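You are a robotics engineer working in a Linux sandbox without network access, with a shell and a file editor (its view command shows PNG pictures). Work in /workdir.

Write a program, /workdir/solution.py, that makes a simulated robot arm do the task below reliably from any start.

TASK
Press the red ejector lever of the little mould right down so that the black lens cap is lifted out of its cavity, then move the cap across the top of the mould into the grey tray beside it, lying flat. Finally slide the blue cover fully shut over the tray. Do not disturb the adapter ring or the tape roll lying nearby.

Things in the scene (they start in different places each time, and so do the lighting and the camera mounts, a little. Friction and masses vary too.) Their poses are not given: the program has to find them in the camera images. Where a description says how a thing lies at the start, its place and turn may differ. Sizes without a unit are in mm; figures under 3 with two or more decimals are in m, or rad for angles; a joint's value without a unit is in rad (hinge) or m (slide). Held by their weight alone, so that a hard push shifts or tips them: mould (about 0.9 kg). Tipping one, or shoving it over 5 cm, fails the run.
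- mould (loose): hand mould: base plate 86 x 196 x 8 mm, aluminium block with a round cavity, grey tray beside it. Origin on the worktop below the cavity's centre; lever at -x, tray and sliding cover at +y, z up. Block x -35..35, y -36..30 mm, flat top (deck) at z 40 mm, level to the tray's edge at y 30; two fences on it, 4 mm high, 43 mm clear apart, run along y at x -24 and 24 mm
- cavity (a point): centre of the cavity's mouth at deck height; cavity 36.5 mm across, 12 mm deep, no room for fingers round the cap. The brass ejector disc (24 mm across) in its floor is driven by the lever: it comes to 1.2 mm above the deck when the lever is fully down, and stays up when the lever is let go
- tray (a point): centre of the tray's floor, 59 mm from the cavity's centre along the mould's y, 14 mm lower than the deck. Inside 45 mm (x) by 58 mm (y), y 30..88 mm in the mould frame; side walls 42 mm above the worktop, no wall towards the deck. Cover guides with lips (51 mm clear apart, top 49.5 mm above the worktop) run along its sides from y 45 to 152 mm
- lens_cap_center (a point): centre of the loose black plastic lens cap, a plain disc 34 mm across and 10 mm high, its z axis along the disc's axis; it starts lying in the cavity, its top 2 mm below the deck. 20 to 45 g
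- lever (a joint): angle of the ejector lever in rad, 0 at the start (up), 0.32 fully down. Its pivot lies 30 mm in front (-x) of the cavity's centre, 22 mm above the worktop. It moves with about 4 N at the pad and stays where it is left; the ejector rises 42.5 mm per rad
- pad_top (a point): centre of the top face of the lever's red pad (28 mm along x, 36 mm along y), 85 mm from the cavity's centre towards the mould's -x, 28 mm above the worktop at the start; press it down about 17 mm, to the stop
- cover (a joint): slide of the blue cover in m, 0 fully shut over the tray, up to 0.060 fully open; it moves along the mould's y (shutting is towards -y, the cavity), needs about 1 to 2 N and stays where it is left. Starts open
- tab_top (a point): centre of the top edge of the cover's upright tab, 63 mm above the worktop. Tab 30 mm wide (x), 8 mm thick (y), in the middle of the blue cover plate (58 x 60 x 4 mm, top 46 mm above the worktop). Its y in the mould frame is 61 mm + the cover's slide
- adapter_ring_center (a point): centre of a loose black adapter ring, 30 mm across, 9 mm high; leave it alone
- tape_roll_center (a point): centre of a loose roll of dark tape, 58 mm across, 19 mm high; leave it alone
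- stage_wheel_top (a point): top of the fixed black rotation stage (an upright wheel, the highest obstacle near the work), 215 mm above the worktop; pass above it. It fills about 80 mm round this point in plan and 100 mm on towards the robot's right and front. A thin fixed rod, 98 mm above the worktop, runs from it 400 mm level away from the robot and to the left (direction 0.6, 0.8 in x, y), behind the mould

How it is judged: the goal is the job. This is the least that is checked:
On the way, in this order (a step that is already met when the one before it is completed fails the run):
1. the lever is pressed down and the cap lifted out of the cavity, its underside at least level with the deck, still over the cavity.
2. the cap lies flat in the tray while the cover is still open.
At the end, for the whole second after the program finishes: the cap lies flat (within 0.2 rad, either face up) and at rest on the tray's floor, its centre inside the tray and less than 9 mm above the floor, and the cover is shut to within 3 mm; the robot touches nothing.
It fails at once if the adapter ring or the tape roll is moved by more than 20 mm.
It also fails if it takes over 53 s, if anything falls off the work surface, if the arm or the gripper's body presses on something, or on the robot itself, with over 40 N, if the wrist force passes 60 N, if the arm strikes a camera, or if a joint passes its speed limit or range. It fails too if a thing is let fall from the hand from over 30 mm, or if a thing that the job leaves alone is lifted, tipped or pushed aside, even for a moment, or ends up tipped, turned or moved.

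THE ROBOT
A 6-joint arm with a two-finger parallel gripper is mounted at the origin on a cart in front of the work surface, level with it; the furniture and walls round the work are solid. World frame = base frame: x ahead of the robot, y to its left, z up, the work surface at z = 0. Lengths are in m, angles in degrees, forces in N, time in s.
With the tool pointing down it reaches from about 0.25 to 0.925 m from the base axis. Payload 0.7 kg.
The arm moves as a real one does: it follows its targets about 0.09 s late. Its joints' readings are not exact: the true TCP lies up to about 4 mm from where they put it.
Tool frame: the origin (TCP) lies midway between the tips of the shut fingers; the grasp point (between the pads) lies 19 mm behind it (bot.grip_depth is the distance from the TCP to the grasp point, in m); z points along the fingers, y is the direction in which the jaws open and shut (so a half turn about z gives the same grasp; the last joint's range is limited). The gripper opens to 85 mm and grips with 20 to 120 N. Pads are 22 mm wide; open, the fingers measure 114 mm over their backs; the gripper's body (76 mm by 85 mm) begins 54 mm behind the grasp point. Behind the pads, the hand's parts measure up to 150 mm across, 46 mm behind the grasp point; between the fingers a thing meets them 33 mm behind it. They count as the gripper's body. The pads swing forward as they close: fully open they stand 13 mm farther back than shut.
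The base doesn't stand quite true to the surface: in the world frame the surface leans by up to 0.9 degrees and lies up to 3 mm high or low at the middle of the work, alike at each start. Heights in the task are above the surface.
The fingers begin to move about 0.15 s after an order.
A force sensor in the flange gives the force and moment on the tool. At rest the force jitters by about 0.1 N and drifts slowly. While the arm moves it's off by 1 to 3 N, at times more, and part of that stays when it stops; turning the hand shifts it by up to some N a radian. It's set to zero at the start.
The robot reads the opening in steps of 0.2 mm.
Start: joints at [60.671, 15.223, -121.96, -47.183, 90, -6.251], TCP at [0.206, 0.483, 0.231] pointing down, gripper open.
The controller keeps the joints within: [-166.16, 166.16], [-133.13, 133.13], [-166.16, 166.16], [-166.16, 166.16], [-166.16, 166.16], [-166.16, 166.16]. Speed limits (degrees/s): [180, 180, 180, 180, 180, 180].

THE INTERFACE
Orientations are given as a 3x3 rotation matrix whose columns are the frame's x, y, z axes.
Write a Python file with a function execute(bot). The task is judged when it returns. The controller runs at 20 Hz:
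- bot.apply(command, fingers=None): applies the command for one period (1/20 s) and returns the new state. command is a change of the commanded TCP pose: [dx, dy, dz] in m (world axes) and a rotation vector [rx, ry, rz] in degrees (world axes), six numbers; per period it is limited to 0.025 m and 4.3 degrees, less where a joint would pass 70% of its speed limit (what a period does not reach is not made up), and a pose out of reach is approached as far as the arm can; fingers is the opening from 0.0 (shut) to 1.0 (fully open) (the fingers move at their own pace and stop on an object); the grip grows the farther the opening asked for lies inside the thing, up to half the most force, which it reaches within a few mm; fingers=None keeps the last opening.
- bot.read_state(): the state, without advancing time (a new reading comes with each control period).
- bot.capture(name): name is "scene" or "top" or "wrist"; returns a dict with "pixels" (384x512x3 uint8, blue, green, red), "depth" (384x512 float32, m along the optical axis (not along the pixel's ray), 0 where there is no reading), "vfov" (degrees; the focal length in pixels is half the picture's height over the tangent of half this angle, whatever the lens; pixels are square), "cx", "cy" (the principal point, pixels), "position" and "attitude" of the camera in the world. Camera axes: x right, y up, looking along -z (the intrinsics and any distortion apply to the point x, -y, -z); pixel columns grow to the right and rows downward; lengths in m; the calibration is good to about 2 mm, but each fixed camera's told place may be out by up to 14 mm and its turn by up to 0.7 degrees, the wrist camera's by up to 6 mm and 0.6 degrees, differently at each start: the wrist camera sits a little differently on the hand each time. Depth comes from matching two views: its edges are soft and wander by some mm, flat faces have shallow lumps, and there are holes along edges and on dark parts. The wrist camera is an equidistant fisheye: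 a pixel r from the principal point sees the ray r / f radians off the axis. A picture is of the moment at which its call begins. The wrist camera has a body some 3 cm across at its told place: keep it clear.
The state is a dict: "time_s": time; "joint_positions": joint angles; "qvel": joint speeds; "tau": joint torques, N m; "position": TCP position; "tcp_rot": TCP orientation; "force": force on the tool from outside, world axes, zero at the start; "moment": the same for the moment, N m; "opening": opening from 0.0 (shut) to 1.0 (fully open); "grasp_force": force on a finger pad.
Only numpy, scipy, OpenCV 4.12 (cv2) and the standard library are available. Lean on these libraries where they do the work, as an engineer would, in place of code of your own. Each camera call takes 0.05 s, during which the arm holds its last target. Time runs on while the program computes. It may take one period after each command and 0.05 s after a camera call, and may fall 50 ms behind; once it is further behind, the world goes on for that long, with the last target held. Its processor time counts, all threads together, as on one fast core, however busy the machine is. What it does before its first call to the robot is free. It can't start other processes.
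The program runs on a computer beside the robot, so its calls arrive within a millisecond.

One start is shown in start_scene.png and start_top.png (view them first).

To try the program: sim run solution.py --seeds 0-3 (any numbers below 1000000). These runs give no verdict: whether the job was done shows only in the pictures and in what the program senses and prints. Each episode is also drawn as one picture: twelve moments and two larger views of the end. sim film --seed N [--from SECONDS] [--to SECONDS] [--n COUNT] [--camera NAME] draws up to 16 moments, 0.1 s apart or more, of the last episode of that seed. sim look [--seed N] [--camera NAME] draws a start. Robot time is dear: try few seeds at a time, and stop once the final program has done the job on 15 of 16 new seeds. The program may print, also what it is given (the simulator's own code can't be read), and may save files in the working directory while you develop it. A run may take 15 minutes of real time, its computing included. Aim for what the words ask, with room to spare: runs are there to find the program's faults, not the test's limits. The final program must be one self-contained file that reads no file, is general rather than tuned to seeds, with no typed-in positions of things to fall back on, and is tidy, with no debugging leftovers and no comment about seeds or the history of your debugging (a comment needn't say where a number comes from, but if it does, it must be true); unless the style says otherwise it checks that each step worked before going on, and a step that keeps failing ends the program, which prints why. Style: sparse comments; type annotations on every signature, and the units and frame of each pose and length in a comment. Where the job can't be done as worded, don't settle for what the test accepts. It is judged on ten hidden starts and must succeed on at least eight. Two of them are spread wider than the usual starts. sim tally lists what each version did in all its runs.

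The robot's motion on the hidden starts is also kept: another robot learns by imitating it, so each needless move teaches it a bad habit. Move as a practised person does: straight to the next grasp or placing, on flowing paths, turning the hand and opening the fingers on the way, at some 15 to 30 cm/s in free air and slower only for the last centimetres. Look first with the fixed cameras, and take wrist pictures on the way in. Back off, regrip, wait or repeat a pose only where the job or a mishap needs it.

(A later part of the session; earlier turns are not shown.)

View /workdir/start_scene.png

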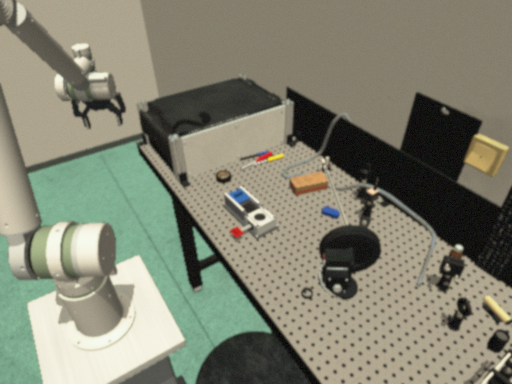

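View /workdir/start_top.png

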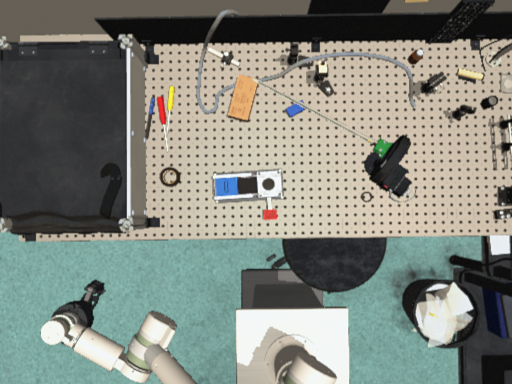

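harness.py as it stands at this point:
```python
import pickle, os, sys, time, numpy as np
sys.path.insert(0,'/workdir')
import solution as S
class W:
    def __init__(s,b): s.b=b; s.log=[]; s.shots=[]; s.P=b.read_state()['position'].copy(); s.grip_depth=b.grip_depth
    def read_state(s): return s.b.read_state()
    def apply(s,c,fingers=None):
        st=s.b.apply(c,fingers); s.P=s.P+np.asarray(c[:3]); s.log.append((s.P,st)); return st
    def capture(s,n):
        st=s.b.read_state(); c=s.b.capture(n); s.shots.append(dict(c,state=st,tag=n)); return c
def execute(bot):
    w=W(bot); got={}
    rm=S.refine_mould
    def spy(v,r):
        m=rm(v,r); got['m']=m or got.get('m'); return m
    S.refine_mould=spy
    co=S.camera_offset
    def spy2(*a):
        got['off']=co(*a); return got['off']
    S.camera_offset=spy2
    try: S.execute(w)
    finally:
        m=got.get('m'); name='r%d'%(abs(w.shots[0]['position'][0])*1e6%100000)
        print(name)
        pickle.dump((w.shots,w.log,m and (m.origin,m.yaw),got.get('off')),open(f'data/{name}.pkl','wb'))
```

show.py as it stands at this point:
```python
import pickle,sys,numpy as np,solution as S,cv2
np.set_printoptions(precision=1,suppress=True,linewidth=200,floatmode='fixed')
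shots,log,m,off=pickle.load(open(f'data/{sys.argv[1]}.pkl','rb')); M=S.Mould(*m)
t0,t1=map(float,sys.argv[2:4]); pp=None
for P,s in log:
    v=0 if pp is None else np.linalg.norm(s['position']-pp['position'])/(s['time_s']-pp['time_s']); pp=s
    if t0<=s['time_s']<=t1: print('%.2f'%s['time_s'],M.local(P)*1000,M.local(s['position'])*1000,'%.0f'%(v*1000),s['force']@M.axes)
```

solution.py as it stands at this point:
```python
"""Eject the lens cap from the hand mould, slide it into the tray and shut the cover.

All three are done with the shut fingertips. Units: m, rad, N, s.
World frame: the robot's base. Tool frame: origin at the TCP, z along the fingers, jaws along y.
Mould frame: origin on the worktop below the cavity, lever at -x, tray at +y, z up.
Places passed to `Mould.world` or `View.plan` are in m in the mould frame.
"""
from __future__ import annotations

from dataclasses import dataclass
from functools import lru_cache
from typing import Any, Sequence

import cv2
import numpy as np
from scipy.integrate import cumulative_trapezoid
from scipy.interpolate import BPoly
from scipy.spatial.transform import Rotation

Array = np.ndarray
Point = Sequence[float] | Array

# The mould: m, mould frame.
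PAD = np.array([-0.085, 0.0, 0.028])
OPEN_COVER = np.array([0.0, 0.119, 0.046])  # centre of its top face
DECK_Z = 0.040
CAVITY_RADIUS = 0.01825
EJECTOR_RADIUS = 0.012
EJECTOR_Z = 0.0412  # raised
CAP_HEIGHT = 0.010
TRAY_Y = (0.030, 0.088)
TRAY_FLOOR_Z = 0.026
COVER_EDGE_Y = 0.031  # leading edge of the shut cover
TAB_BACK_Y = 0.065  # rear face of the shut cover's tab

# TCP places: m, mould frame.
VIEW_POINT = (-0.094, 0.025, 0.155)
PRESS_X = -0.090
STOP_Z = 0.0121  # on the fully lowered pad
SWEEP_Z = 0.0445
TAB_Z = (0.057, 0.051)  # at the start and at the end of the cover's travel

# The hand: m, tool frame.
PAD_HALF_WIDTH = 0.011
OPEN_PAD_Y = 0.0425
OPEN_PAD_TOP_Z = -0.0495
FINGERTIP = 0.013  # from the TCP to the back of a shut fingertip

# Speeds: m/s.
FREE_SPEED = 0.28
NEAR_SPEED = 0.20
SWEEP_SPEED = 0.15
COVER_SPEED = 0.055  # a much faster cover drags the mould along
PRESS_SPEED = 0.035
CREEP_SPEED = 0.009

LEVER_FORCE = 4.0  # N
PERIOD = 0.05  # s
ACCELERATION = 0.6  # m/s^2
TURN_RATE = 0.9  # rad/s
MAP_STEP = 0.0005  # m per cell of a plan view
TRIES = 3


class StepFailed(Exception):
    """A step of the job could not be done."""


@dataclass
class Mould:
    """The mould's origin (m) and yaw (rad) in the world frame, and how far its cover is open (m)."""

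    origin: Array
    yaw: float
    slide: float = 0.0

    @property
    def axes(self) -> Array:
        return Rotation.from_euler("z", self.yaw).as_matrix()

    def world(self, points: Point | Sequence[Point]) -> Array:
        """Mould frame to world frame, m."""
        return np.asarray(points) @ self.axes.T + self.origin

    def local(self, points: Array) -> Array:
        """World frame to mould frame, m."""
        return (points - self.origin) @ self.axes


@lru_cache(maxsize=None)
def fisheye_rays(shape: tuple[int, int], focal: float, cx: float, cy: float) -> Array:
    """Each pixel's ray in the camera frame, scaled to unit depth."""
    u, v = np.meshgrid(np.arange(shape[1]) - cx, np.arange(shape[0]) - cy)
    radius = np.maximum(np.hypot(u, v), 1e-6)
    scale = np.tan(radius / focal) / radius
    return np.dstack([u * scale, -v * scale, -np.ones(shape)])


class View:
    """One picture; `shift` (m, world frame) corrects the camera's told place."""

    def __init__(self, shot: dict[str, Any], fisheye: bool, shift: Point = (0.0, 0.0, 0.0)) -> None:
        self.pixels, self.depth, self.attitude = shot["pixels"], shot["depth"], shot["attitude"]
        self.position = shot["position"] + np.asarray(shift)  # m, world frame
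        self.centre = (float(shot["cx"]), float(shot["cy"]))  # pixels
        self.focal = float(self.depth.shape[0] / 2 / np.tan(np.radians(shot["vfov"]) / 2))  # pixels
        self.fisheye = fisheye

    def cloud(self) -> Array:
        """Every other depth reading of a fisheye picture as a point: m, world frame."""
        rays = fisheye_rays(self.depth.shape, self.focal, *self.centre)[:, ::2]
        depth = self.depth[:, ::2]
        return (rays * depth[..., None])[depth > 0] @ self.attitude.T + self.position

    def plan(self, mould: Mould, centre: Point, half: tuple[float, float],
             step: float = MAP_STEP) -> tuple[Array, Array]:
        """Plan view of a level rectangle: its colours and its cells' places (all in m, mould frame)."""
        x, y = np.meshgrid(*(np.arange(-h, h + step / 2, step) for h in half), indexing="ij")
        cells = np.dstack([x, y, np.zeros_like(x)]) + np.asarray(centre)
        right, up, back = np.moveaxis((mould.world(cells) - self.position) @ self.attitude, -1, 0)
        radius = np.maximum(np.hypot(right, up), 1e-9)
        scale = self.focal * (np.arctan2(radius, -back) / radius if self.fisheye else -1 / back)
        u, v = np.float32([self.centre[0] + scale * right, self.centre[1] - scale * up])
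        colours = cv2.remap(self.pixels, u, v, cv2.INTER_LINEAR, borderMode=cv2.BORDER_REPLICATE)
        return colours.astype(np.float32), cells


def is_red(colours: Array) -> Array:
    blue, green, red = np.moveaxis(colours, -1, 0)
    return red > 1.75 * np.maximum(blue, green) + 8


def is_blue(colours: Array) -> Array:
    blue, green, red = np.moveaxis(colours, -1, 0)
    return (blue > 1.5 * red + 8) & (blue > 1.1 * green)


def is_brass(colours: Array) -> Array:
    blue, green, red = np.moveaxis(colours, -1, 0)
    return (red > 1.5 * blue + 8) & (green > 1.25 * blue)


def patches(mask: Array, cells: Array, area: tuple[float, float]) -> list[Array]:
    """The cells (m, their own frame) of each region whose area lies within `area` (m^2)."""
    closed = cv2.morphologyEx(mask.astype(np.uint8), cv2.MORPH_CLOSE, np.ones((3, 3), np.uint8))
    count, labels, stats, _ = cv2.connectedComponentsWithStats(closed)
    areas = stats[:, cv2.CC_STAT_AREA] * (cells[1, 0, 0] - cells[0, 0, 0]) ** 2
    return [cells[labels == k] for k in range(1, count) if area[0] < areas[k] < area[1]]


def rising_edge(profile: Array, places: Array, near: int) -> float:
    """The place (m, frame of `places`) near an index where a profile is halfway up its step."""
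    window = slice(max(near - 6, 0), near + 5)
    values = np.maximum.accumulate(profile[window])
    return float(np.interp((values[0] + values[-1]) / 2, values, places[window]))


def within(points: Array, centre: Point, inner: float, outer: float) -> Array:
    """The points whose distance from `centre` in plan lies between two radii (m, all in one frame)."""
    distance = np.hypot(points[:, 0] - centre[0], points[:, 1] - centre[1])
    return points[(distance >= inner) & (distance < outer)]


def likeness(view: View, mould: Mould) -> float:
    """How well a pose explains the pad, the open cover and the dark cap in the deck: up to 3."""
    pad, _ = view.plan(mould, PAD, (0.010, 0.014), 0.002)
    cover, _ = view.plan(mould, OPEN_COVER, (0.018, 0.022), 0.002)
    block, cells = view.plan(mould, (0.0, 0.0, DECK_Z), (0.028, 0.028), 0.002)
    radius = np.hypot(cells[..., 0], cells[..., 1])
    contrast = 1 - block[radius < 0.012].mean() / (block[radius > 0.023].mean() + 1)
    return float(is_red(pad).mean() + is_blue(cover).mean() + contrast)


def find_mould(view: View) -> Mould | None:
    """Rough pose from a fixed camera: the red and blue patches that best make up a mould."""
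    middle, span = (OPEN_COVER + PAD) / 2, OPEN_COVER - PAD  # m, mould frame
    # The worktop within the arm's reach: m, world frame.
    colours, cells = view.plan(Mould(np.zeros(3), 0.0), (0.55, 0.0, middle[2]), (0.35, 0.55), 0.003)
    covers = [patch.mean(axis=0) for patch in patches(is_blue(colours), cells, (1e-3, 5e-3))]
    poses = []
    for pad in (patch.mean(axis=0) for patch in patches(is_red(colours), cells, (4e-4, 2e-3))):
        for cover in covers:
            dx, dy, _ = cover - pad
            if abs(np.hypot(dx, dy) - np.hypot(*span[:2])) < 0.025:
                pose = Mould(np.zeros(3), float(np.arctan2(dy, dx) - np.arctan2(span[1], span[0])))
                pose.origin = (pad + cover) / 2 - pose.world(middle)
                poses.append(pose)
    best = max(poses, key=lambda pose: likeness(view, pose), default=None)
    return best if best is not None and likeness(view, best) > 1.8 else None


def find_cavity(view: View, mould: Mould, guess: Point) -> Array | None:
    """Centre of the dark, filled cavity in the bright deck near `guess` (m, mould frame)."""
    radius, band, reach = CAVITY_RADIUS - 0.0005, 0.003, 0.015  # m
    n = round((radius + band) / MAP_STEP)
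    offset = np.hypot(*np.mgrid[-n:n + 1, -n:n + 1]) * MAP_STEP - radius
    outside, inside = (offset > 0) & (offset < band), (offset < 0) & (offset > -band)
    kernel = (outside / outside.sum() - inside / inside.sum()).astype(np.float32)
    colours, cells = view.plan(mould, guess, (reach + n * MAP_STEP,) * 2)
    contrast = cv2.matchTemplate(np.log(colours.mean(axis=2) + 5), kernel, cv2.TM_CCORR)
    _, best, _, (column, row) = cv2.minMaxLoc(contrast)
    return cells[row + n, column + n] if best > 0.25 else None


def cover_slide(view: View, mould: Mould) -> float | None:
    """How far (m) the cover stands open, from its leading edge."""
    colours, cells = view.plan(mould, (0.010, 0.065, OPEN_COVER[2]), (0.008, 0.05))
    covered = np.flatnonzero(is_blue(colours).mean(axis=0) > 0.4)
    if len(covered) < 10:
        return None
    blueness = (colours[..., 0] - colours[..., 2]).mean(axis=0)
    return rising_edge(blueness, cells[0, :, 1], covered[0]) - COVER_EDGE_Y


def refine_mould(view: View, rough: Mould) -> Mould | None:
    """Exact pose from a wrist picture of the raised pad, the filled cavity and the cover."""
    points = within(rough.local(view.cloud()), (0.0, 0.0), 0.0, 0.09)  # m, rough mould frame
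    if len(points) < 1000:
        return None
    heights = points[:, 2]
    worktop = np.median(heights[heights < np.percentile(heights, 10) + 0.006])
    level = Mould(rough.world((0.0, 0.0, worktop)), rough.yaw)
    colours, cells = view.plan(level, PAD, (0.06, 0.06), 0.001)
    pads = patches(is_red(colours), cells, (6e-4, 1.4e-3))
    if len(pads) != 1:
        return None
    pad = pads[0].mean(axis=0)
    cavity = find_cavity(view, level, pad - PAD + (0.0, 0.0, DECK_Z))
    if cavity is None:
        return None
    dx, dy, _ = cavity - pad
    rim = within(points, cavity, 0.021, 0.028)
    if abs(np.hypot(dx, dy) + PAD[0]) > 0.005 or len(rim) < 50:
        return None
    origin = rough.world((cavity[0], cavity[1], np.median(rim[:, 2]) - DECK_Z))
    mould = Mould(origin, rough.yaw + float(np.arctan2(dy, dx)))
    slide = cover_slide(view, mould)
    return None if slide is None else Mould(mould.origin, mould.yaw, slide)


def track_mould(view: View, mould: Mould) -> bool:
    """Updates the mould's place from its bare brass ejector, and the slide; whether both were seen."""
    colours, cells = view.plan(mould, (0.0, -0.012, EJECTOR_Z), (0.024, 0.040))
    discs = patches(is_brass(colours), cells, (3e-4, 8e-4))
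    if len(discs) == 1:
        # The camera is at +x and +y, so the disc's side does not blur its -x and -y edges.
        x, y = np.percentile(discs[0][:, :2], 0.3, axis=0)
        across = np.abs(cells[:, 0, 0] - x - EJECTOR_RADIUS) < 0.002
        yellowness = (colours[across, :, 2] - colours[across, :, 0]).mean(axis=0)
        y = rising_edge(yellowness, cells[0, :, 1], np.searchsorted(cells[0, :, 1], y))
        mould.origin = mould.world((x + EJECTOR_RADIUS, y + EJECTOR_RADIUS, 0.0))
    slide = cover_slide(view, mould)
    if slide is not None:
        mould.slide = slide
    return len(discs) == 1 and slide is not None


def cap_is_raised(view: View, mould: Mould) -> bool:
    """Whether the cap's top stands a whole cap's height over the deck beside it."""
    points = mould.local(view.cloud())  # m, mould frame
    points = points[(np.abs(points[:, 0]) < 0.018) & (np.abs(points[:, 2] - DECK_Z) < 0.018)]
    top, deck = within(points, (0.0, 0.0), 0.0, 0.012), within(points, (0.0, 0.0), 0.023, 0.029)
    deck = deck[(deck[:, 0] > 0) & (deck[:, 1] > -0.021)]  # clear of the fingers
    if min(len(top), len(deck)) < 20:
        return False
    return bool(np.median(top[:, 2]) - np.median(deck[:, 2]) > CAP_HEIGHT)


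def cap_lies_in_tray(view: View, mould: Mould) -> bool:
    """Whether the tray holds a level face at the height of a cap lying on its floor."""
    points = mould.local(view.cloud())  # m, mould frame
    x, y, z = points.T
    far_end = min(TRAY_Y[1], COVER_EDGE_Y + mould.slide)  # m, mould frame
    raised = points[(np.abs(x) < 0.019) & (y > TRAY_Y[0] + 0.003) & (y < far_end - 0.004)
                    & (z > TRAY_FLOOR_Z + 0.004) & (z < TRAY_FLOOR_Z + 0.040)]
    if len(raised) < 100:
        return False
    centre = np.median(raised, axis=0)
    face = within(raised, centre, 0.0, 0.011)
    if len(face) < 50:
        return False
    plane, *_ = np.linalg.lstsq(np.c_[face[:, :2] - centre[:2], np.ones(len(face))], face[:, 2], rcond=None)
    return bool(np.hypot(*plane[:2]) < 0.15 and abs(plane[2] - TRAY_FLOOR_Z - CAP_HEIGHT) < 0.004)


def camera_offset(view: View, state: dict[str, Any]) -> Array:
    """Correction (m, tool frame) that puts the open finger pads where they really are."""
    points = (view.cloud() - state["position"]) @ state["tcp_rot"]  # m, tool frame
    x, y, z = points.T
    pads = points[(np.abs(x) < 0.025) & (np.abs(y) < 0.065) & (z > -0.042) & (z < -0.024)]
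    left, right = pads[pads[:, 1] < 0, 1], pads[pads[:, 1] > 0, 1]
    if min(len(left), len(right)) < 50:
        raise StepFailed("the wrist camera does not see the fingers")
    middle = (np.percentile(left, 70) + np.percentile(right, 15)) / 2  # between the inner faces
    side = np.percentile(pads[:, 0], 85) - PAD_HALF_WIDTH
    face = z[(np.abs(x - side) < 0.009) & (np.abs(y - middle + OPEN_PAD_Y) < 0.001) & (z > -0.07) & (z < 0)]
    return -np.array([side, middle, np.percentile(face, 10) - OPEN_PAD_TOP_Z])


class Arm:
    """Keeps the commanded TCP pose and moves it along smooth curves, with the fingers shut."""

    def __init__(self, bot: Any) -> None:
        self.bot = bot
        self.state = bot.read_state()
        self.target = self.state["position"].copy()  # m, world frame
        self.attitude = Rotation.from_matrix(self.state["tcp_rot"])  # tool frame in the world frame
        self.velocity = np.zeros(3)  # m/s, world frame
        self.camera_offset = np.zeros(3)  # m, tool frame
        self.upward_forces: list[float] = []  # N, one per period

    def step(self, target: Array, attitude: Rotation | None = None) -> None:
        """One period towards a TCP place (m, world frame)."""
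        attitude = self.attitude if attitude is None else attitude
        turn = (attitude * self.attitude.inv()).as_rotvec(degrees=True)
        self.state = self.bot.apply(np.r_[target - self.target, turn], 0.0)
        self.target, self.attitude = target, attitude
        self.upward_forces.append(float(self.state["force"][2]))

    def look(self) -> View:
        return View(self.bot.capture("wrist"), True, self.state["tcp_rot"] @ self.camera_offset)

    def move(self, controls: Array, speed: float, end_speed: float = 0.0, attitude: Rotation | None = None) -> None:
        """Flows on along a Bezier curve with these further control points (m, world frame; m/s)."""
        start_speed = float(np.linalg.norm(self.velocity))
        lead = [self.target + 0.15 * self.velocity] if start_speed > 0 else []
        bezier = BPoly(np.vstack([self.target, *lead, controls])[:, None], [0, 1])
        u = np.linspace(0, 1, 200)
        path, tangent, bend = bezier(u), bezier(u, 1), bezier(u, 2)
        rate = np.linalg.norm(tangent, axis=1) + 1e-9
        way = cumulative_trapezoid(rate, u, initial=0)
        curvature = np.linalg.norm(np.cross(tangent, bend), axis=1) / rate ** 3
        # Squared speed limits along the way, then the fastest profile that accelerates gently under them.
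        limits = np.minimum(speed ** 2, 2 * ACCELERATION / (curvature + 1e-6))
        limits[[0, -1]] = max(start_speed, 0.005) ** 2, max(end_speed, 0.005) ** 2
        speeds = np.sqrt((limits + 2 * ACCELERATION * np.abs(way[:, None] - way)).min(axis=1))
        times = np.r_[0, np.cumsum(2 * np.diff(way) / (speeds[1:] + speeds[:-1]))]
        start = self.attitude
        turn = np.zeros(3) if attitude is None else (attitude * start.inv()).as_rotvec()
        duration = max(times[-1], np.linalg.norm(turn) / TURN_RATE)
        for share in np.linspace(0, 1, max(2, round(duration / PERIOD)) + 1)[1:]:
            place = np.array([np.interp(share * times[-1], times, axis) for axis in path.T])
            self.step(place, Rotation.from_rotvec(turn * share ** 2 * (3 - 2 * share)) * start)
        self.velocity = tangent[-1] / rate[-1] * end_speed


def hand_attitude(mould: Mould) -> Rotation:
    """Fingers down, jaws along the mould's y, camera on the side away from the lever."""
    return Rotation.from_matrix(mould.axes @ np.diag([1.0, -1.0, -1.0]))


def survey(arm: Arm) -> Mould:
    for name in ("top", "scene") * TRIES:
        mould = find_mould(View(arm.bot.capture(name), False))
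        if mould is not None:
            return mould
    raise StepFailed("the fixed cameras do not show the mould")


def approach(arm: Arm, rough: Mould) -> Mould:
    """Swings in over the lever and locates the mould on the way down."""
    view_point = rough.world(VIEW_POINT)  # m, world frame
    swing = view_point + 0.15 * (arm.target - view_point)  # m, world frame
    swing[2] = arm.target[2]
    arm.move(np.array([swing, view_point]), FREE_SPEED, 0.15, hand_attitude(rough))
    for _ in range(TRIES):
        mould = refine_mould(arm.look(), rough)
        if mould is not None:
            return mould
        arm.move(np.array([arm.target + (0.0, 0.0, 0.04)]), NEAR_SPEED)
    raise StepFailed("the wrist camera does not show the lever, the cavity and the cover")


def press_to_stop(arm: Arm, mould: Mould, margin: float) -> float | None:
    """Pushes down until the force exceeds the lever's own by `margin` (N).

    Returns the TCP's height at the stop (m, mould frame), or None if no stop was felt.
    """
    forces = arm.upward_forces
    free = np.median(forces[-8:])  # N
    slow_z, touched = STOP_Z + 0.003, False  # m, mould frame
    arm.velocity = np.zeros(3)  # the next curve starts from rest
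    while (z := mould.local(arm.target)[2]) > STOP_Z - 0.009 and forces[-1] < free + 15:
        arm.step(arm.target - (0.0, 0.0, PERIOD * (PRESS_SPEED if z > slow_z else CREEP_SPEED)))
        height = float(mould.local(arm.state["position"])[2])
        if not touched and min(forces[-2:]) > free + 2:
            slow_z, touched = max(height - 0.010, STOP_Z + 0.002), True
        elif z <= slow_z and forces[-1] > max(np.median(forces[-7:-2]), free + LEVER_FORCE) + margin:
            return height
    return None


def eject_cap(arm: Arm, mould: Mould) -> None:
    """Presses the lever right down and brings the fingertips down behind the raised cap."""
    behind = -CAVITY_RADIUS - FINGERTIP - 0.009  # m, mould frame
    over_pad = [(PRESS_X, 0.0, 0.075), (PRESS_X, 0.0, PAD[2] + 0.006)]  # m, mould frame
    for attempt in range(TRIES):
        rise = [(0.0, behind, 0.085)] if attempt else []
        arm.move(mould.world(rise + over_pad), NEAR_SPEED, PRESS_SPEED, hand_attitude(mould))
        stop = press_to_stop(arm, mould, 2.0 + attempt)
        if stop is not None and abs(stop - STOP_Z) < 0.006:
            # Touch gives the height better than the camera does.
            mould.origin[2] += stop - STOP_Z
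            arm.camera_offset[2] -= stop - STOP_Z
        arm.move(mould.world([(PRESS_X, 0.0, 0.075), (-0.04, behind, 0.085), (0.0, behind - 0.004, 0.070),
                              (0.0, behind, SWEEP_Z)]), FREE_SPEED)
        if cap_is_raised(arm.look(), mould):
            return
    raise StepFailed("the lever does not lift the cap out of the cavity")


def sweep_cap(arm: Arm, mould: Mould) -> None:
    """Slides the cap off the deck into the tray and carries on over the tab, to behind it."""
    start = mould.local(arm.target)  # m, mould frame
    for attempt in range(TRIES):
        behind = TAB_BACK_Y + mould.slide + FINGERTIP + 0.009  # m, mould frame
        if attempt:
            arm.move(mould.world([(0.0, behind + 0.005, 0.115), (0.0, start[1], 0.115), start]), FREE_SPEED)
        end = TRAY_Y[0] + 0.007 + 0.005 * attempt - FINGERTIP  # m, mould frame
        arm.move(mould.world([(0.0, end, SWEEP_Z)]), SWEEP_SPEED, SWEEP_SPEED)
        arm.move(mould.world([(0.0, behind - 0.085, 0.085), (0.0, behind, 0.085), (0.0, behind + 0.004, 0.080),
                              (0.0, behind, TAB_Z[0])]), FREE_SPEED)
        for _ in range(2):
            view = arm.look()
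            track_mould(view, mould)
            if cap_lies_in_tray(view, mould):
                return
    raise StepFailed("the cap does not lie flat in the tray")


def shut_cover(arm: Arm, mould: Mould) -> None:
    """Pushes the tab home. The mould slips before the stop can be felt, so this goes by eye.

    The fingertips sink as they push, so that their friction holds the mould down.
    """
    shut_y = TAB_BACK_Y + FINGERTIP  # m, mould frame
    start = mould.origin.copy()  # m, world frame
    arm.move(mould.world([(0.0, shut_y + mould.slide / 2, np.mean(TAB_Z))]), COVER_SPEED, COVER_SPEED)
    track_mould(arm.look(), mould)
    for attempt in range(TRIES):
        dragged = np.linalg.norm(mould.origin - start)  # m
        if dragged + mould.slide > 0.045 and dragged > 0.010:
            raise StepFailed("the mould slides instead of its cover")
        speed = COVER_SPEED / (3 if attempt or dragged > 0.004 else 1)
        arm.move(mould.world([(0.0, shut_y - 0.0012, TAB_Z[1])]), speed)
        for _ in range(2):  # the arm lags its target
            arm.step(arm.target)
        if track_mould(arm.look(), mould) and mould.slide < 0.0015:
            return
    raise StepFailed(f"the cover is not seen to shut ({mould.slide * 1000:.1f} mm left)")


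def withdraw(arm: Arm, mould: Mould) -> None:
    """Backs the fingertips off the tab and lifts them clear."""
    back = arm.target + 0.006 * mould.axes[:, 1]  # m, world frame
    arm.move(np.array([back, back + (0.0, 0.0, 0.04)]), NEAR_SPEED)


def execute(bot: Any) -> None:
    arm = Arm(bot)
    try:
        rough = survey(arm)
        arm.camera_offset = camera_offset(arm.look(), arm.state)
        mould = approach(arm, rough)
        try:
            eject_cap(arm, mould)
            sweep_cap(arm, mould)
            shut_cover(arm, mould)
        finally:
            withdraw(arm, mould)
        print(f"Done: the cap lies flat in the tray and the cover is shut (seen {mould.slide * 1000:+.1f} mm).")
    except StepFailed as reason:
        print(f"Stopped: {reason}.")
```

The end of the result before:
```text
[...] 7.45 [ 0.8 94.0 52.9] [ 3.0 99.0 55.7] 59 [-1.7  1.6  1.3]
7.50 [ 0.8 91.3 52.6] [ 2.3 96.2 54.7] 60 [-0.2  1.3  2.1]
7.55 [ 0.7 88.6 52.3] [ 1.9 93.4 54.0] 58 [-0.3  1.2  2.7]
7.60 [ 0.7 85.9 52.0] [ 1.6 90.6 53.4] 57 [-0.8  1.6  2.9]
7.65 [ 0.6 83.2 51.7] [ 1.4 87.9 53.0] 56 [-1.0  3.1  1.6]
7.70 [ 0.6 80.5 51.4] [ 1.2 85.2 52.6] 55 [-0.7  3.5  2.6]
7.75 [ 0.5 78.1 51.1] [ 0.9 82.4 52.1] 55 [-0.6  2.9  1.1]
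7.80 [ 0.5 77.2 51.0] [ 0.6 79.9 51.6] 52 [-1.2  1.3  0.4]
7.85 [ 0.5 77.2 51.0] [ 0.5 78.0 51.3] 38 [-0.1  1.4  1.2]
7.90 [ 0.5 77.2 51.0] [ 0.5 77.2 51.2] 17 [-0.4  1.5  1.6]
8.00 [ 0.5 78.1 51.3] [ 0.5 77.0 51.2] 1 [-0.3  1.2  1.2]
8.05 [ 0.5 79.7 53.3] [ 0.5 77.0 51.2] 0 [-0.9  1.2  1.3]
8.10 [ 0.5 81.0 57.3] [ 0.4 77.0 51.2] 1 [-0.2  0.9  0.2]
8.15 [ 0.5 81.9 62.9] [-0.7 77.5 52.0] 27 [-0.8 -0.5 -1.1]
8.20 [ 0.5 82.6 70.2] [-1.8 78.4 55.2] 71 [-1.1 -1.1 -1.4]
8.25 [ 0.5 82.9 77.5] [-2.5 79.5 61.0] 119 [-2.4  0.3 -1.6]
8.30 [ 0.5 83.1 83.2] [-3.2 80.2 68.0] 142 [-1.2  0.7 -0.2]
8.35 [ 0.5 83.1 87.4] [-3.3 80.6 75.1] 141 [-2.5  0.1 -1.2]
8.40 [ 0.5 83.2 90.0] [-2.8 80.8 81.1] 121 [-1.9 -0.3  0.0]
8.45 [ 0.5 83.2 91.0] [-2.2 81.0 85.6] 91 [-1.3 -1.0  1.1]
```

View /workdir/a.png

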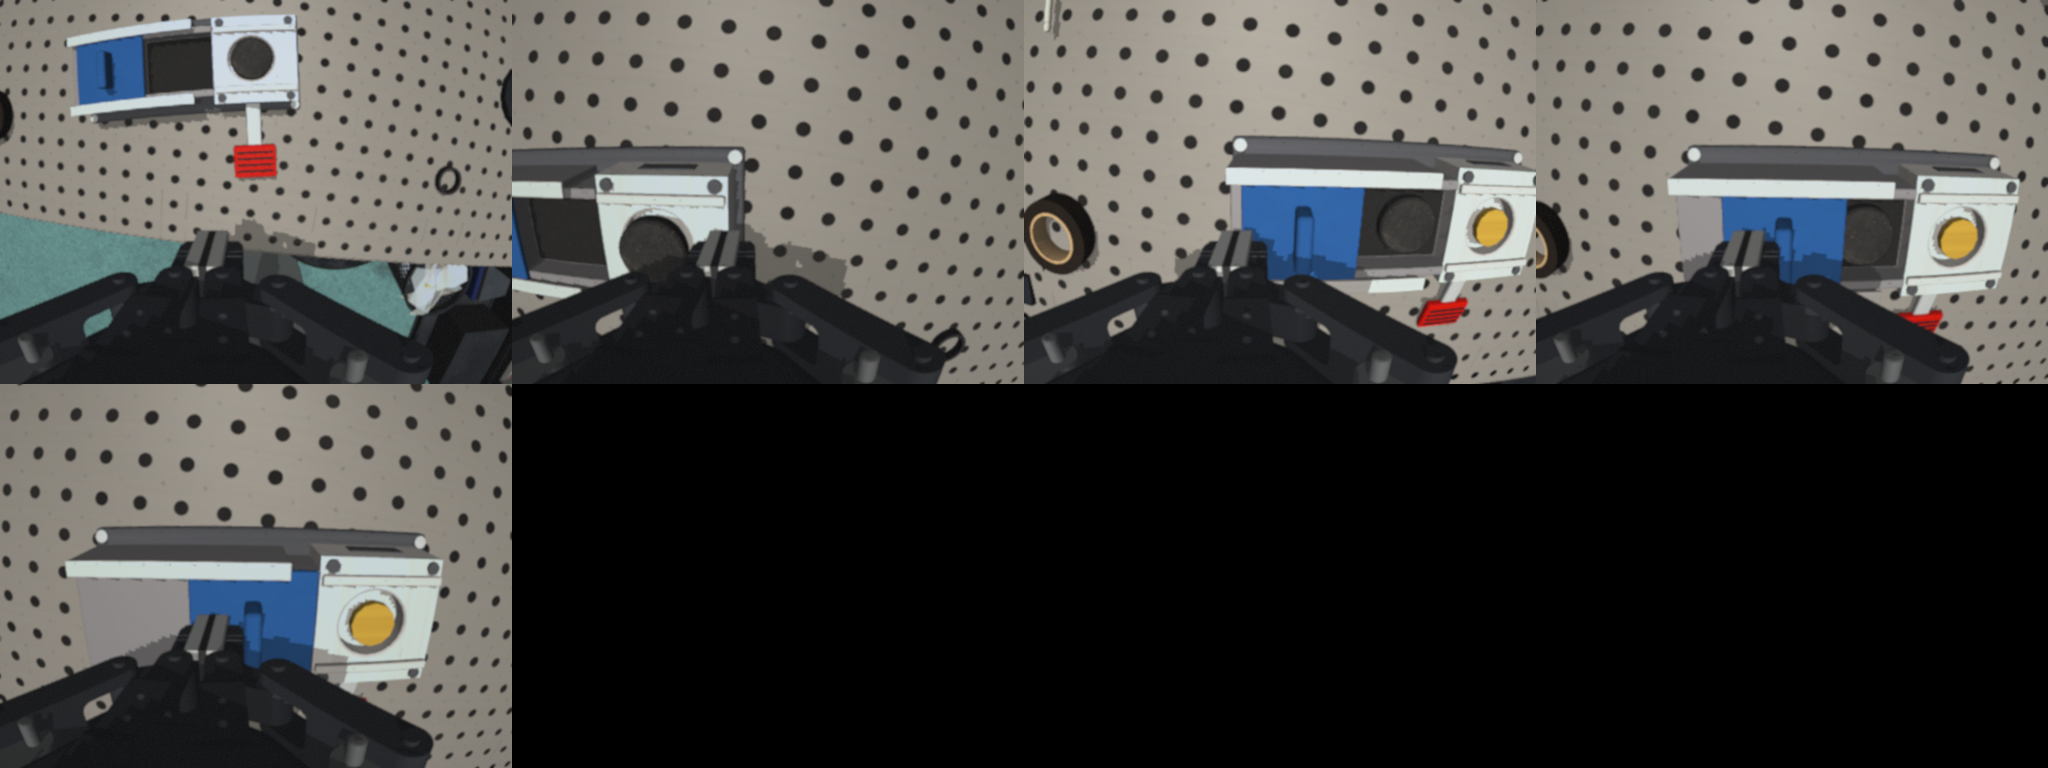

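```bash
cd /workdir; cat > t3.py <<'E'
import pickle,glob,numpy as np,solution as S
np.set_printoptions(precision=1,suppress=True,linewidth=200)
for f in sorted(glob.glob('data/r*.pkl')):
    shots,log,m,off=pickle.load(open(f,'rb')); M=S.Mould(*m)
    w=[c for c in shots if c['tag']=='wrist']; V=[S.View(c,True,c['state']['tcp_rot']@off) for c in w]
    if f[5:11] in('r26392','r36964'): continue
    m=S.refine_mould(V[1],S.find_mould(S.View(shots[0],False)))
    t0=w[2]['state']['time_s']; t1=w[3]['state']['time_s']
    L=np.array([np.r_[m.local(s['position'])*1e3,s['force'][2]] for _,s in log if t0<s['time_s']<t1]); a=L[(L[:,1]>-30)&(L[:,1]<30)]
    S.track_mould(V[3],m); P=m.local(V[3].cloud()); x,y,z=P.T; r=P[(abs(x)<.019)&(y>.033)&(y<.079)&(z>.032)&(z<.042)]
    S.track_mould(V[4],m); p=m.local(w[4]['state']['position'])*1e3
    print(f[5:11],'z',a[:,2].min().round(1),a[:,2].max().round(1),'Fz',(a[:,3]-L[:2,3].mean()),'cap y',(np.percentile(r[:,1],[2,98])*1e3),'| tab z %.1f thick %.1f'%(p[2],p[1]-65-m.slide*1e3))
E
python3 t3.py
```

```text
r21202 z 43.7 44.9 Fz [-1.   0.   0.3  0.  -1.1 -0.6 -1.3 -0.8] cap y [38.3 68.5] | tab z 57.1 thick 10.4
r22408 z 43.3 44.9 Fz [ 0.3 -0.4 -0.9 -0.7 -0.7  0.7 -0.2  0.  -1.2] cap y [41.  71.1] | tab z 56.1 thick 11.9
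r23715 z 45.3 46.1 Fz [-1.7 -0.8  0.6  0.4  1.  -1.3 -0.6 -1. ] cap y [36.5 66.5] | tab z 54.3 thick 12.7
r27989 z 44.2 45.7 Fz [-0.7 -0.1 -0.6  0.7  1.  -0.5  1.4  1.9] cap y [41.1 71.4] | tab z 55.0 thick 12.0
r36296 z 44.8 45.5 Fz [-0.4 -1.6 -0.2 -0.6 -0.3  0.5 -0.7 -0.6] cap y [42.3 73.4] | tab z 52.9 thick 22.3
r42131 z 45.2 46.0 Fz [ 0.2 -1.3  0.7  2.5 -1.2 -1.3 -1.5 -1.2] cap y [42.2 74. ] | tab z 54.8 thick 12.9
r42828 z 42.7 44.4 Fz [-0.8 -2.  -1.3 -1.1 -1.1 -0.7 -0.7 -2.2] cap y [37.  68.1] | tab z 52.6 thick 24.4
r46626 z 45.2 45.9 Fz [-1.  -1.9 -1.7 -0.9 -1.8 -1.2 -1.  -1.5] cap y [39.3 69.5] | tab z 54.7 thick 11.8
r50583 z 45.2 46.0 Fz [ 0.2  1.   0.2  0.8  1.2  1.6 -0.6 -0.2] cap y [41.6 72.7] | tab z 54.1 thick 12.5
r52999 z 44.7 45.5 Fz [ 1.9  0.7  1.2  1.6  0.6  0.4 -0.7  0.6] cap y [42.4 72.3] | tab z 88.5 thick 18.7
```

```bash
cd /workdir; python3 - <<'E'
s=open('solution.py').read()
def rep(a,b):
    global s
    assert s.count(a)==1,a
    s=s.replace(a,b)
rep("TAB_Z = (0.057, 0.051)  # at the start and at the end of the cover's travel","TAB_Z = 0.052  # low enough for the tab to meet the finger above its tapered tip")
rep("(0.0, behind, TAB_Z[0])","(0.0, behind, TAB_Z)")
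rep("end = TRAY_Y[0] + 0.007 + 0.005 * attempt","end = TRAY_Y[0] + 0.010 + 0.004 * attempt")
a=s.index("def shut_cover"); b=s.index("def withdraw")
s=s[:a]+'''def shut_cover(arm: Arm, mould: Mould) -> None:
    """Pushes the tab home. The mould slips before the stop can be felt, so this goes by eye."""
    shut_y = TAB_BACK_Y + FINGERTIP  # m, mould frame
    start = mould.origin.copy()  # m, world frame
    arm.move(mould.world([(0.0, shut_y + mould.slide / 2, TAB_Z)]), COVER_SPEED, COVER_SPEED)
    seen = track_mould(arm.look(), mould)
    for attempt in range(TRIES):
        if seen:
            shut_y = mould.local(arm.state["position"])[1] - mould.slide
        dragged = np.linalg.norm(mould.origin - start)  # m
        if dragged > 0.010 and dragged + mould.slide > 0.045:
            raise StepFailed("the mould slides instead of its cover")
        speed = COVER_SPEED / (3 if attempt or dragged > 0.004 else 1)
        arm.move(mould.world([(0.0, shut_y - 0.0015, TAB_Z)]), speed)
        for _ in range(2):  # the arm lags its target
            arm.step(arm.target)
        seen = track_mould(arm.look(), mould)
        if seen and mould.slide < 0.0015:
            return
    raise StepFailed(f"the cover is not seen to shut ({mould.slide * 1000:.1f} mm left)")


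'''+s[b:]
open('solution.py','w').write(s)
E
sim run harness.py --seeds 107 | tee o.txt;  n=$(grep -o 'r[0-9]\{3,\}' o.txt); python3 show.py $n 5.4 8.2
```

```text
seed 107: ran (9.8 s)
  peaks (forces smoothed over 0.04 s; joint_speed as a share of its limit): {'wrist_N': 9.24, 'joint_speed': 0.32}
  printed:
    Done: the cap lies flat in the tray and the cover is shut (seen -0.4 mm).
    r21202
seed 107 drawn, picture: /workdir/pics/film_31_107.png
1 run
5.40 [  1.5 -10.5  44.5] [  2.9 -25.0  44.7] 124 [ 0.9 -0.9 -0.7]
5.45 [ 1.5 -2.8 44.5] [  3.8 -17.5  44.9] 151 [-0.3 -0.1  0.4]
5.50 [ 1.5  4.9 44.5] [ 3.7 -9.2 44.7] 166 [-0.8 -1.0  0.5]
5.55 [ 1.5 12.6 44.5] [ 3.1 -0.8 44.3] 169 [-2.1 -0.5  0.4]
5.60 [ 1.5 20.3 44.5] [ 2.5  7.5 44.0] 166 [-2.7  0.4 -0.8]
5.65 [ 1.5 28.0 44.5] [ 2.2 15.6 43.7] 162 [-2.9  0.1 -0.3]
5.70 [ 1.5 34.8 46.0] [ 1.9 23.5 43.7] 158 [-0.7 -1.3 -0.9]
5.75 [ 1.5 42.1 50.0] [ 2.0 31.0 44.6] 150 [-2.3 -0.6 -0.5]
5.80 [ 1.5 50.2 55.5] [ 2.1 38.1 47.1] 152 [-1.8 -1.4 -1.7]
5.85 [ 1.5 59.8 61.3] [ 1.5 45.7 51.1] 172 [-1.4  0.1 -1.5]
5.90 [ 1.5 71.1 67.0] [ 0.9 54.3 56.5] 203 [-1.5 -0.9 -1.4]
5.95 [ 1.5 83.8 71.9] [-0.1 64.3 62.2] 231 [ 1.6 -0.4 -0.5]
6.00 [ 1.5 96.7 75.4] [-1.0 75.8 67.6] 255 [-0.3 -0.6  1.0]
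6.05 [  1.5 108.4  77.2] [-0.9 88.3 72.4] 267 [-2.4  0.4 -0.5]
6.10 [  1.5 118.9  77.6] [ -0.7 100.7  75.9] 259 [-1.9  0.6  0.3]
6.15 [  1.5 128.0  76.6] [ -0.5 112.3  77.7] 234 [ 0.2  0.9 -1.6]
6.20 [  1.5 135.1  74.1] [ -0.5 122.5  78.3] 205 [-1.2 -0.5 -1.6]
6.25 [  1.5 139.8  70.0] [ -0.2 131.1  78.4] 172 [-0.4  1.2  1.2]
6.30 [  1.5 142.0  64.4] [ -0.1 137.6  76.1] 137 [-3.4  1.0  1.1]
6.35 [  1.5 142.3  59.1] [  0.5 141.6  71.9] 117 [-2.1  1.7  1.6]
6.40 [  1.5 141.9  55.3] [  0.7 143.1  66.0] 122 [-2.2  0.8  1.3]
6.45 [  1.5 141.7  53.0] [  0.4 143.2  59.9] 121 [-1.3 -0.5  0.5]
6.50 [  1.5 141.5  52.0] [  0.1 143.1  55.3] 93 [-1.7  0.5 -0.8]
6.60 [  1.5 140.5  52.0] [ -0.1 143.1  51.5] 38 [-0.4  0.5  0.2]
6.65 [  1.5 138.1  52.0] [  0.2 143.1  51.6] 6 [-0.1  1.5  0.7]
6.70 [  1.4 135.3  52.0] [  0.7 142.1  51.8] 23 [-1.7  1.6  0.5]
6.75 [  1.4 132.5  52.0] [  1.4 139.8  52.0] 48 [-1.8  0.9 -0.3]
6.80 [  1.3 129.8  52.0] [  2.3 136.8  52.2] 62 [-0.8  0.9  0.6]
6.85 [  1.3 127.0  52.0] [  3.2 133.6  52.4] 67 [-1.6  1.2  0.8]
6.90 [  1.3 124.2  52.0] [  3.7 130.4  52.5] 64 [-0.1  2.0  0.5]
6.95 [  1.2 121.5  52.0] [  3.5 127.3  52.3] 63 [-0.5  1.2  0.1]
7.00 [  1.2 118.7  52.0] [  3.1 124.2  52.0] 62 [-1.2  1.7  0.8]
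7.05 [  1.2 115.9  52.0] [  2.6 121.2  51.7] 61 [-1.0  2.4  0.4]
7.10 [  1.1 113.2  52.0] [  2.1 118.3  51.4] 60 [-0.4  3.0  0.2]
7.15 [  1.1 110.4  52.0] [  1.7 115.4  51.3] 58 [-0.0  3.6 -0.2]
7.20 [  1.0 107.6  52.0] [  1.5 112.5  51.3] 58 [-0.5  2.7 -1.3]
7.25 [  1.0 104.9  52.0] [  1.2 109.7  51.4] 57 [-0.3  3.3 -0.5]
7.35 [  1.0 102.1  52.0] [  0.9 105.2  51.7] 46 [-1.2  2.0 -0.8]
7.40 [ 0.9 99.4 52.0] [  0.9 103.6  51.9] 31 [-1.9  1.8 -1.2]
7.45 [ 0.9 96.7 52.0] [  0.8 101.4  52.0] 44 [-2.3  1.8 -1.4]
7.50 [ 0.8 93.9 52.0] [ 0.8 98.8 52.1] 52 [-1.1  1.4 -0.7]
7.55 [ 0.8 91.2 52.0] [ 0.8 96.1 52.2] 55 [-1.2  1.2 -0.3]
7.60 [ 0.7 88.4 52.0] [ 0.7 93.3 52.2] 56 [-1.7  1.7 -0.1]
7.65 [ 0.7 85.7 52.0] [ 0.7 90.5 52.3] 56 [-2.0  3.1 -1.4]
7.70 [ 0.6 83.0 52.0] [ 0.7 87.7 52.3] 56 [-1.6  3.5 -0.3]
7.75 [ 0.6 80.2 52.0] [ 0.7 84.9 52.4] 55 [-1.7  3.0 -0.6]
7.80 [ 0.5 77.8 52.0] [ 0.6 82.2 52.4] 55 [-2.1  1.5 -1.3]
7.85 [ 0.5 76.8 52.0] [ 0.6 79.6 52.4] 52 [-0.9  1.7 -0.3]
7.90 [ 0.5 76.8 52.0] [ 0.6 77.7 52.4] 38 [-1.5  1.6 -0.1]
7.95 [ 0.5 76.8 52.0] [ 0.7 76.8 52.5] 18 [-1.7  1.2  0.0]
8.05 [ 0.5 77.8 52.3] [ 0.8 76.7 52.6] 2 [-1.8  1.0  0.0]
8.10 [ 0.5 79.4 54.3] [ 0.9 76.7 52.8] 4 [-1.7  0.7 -0.9]
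8.15 [ 0.5 80.7 58.3] [ 1.2 76.6 54.0] 25 [-0.9 -0.3 -0.5]
8.20 [ 0.5 81.6 63.9] [ 0.7 76.9 56.1] 44 [-1.2 -1.1 -0.9]
```

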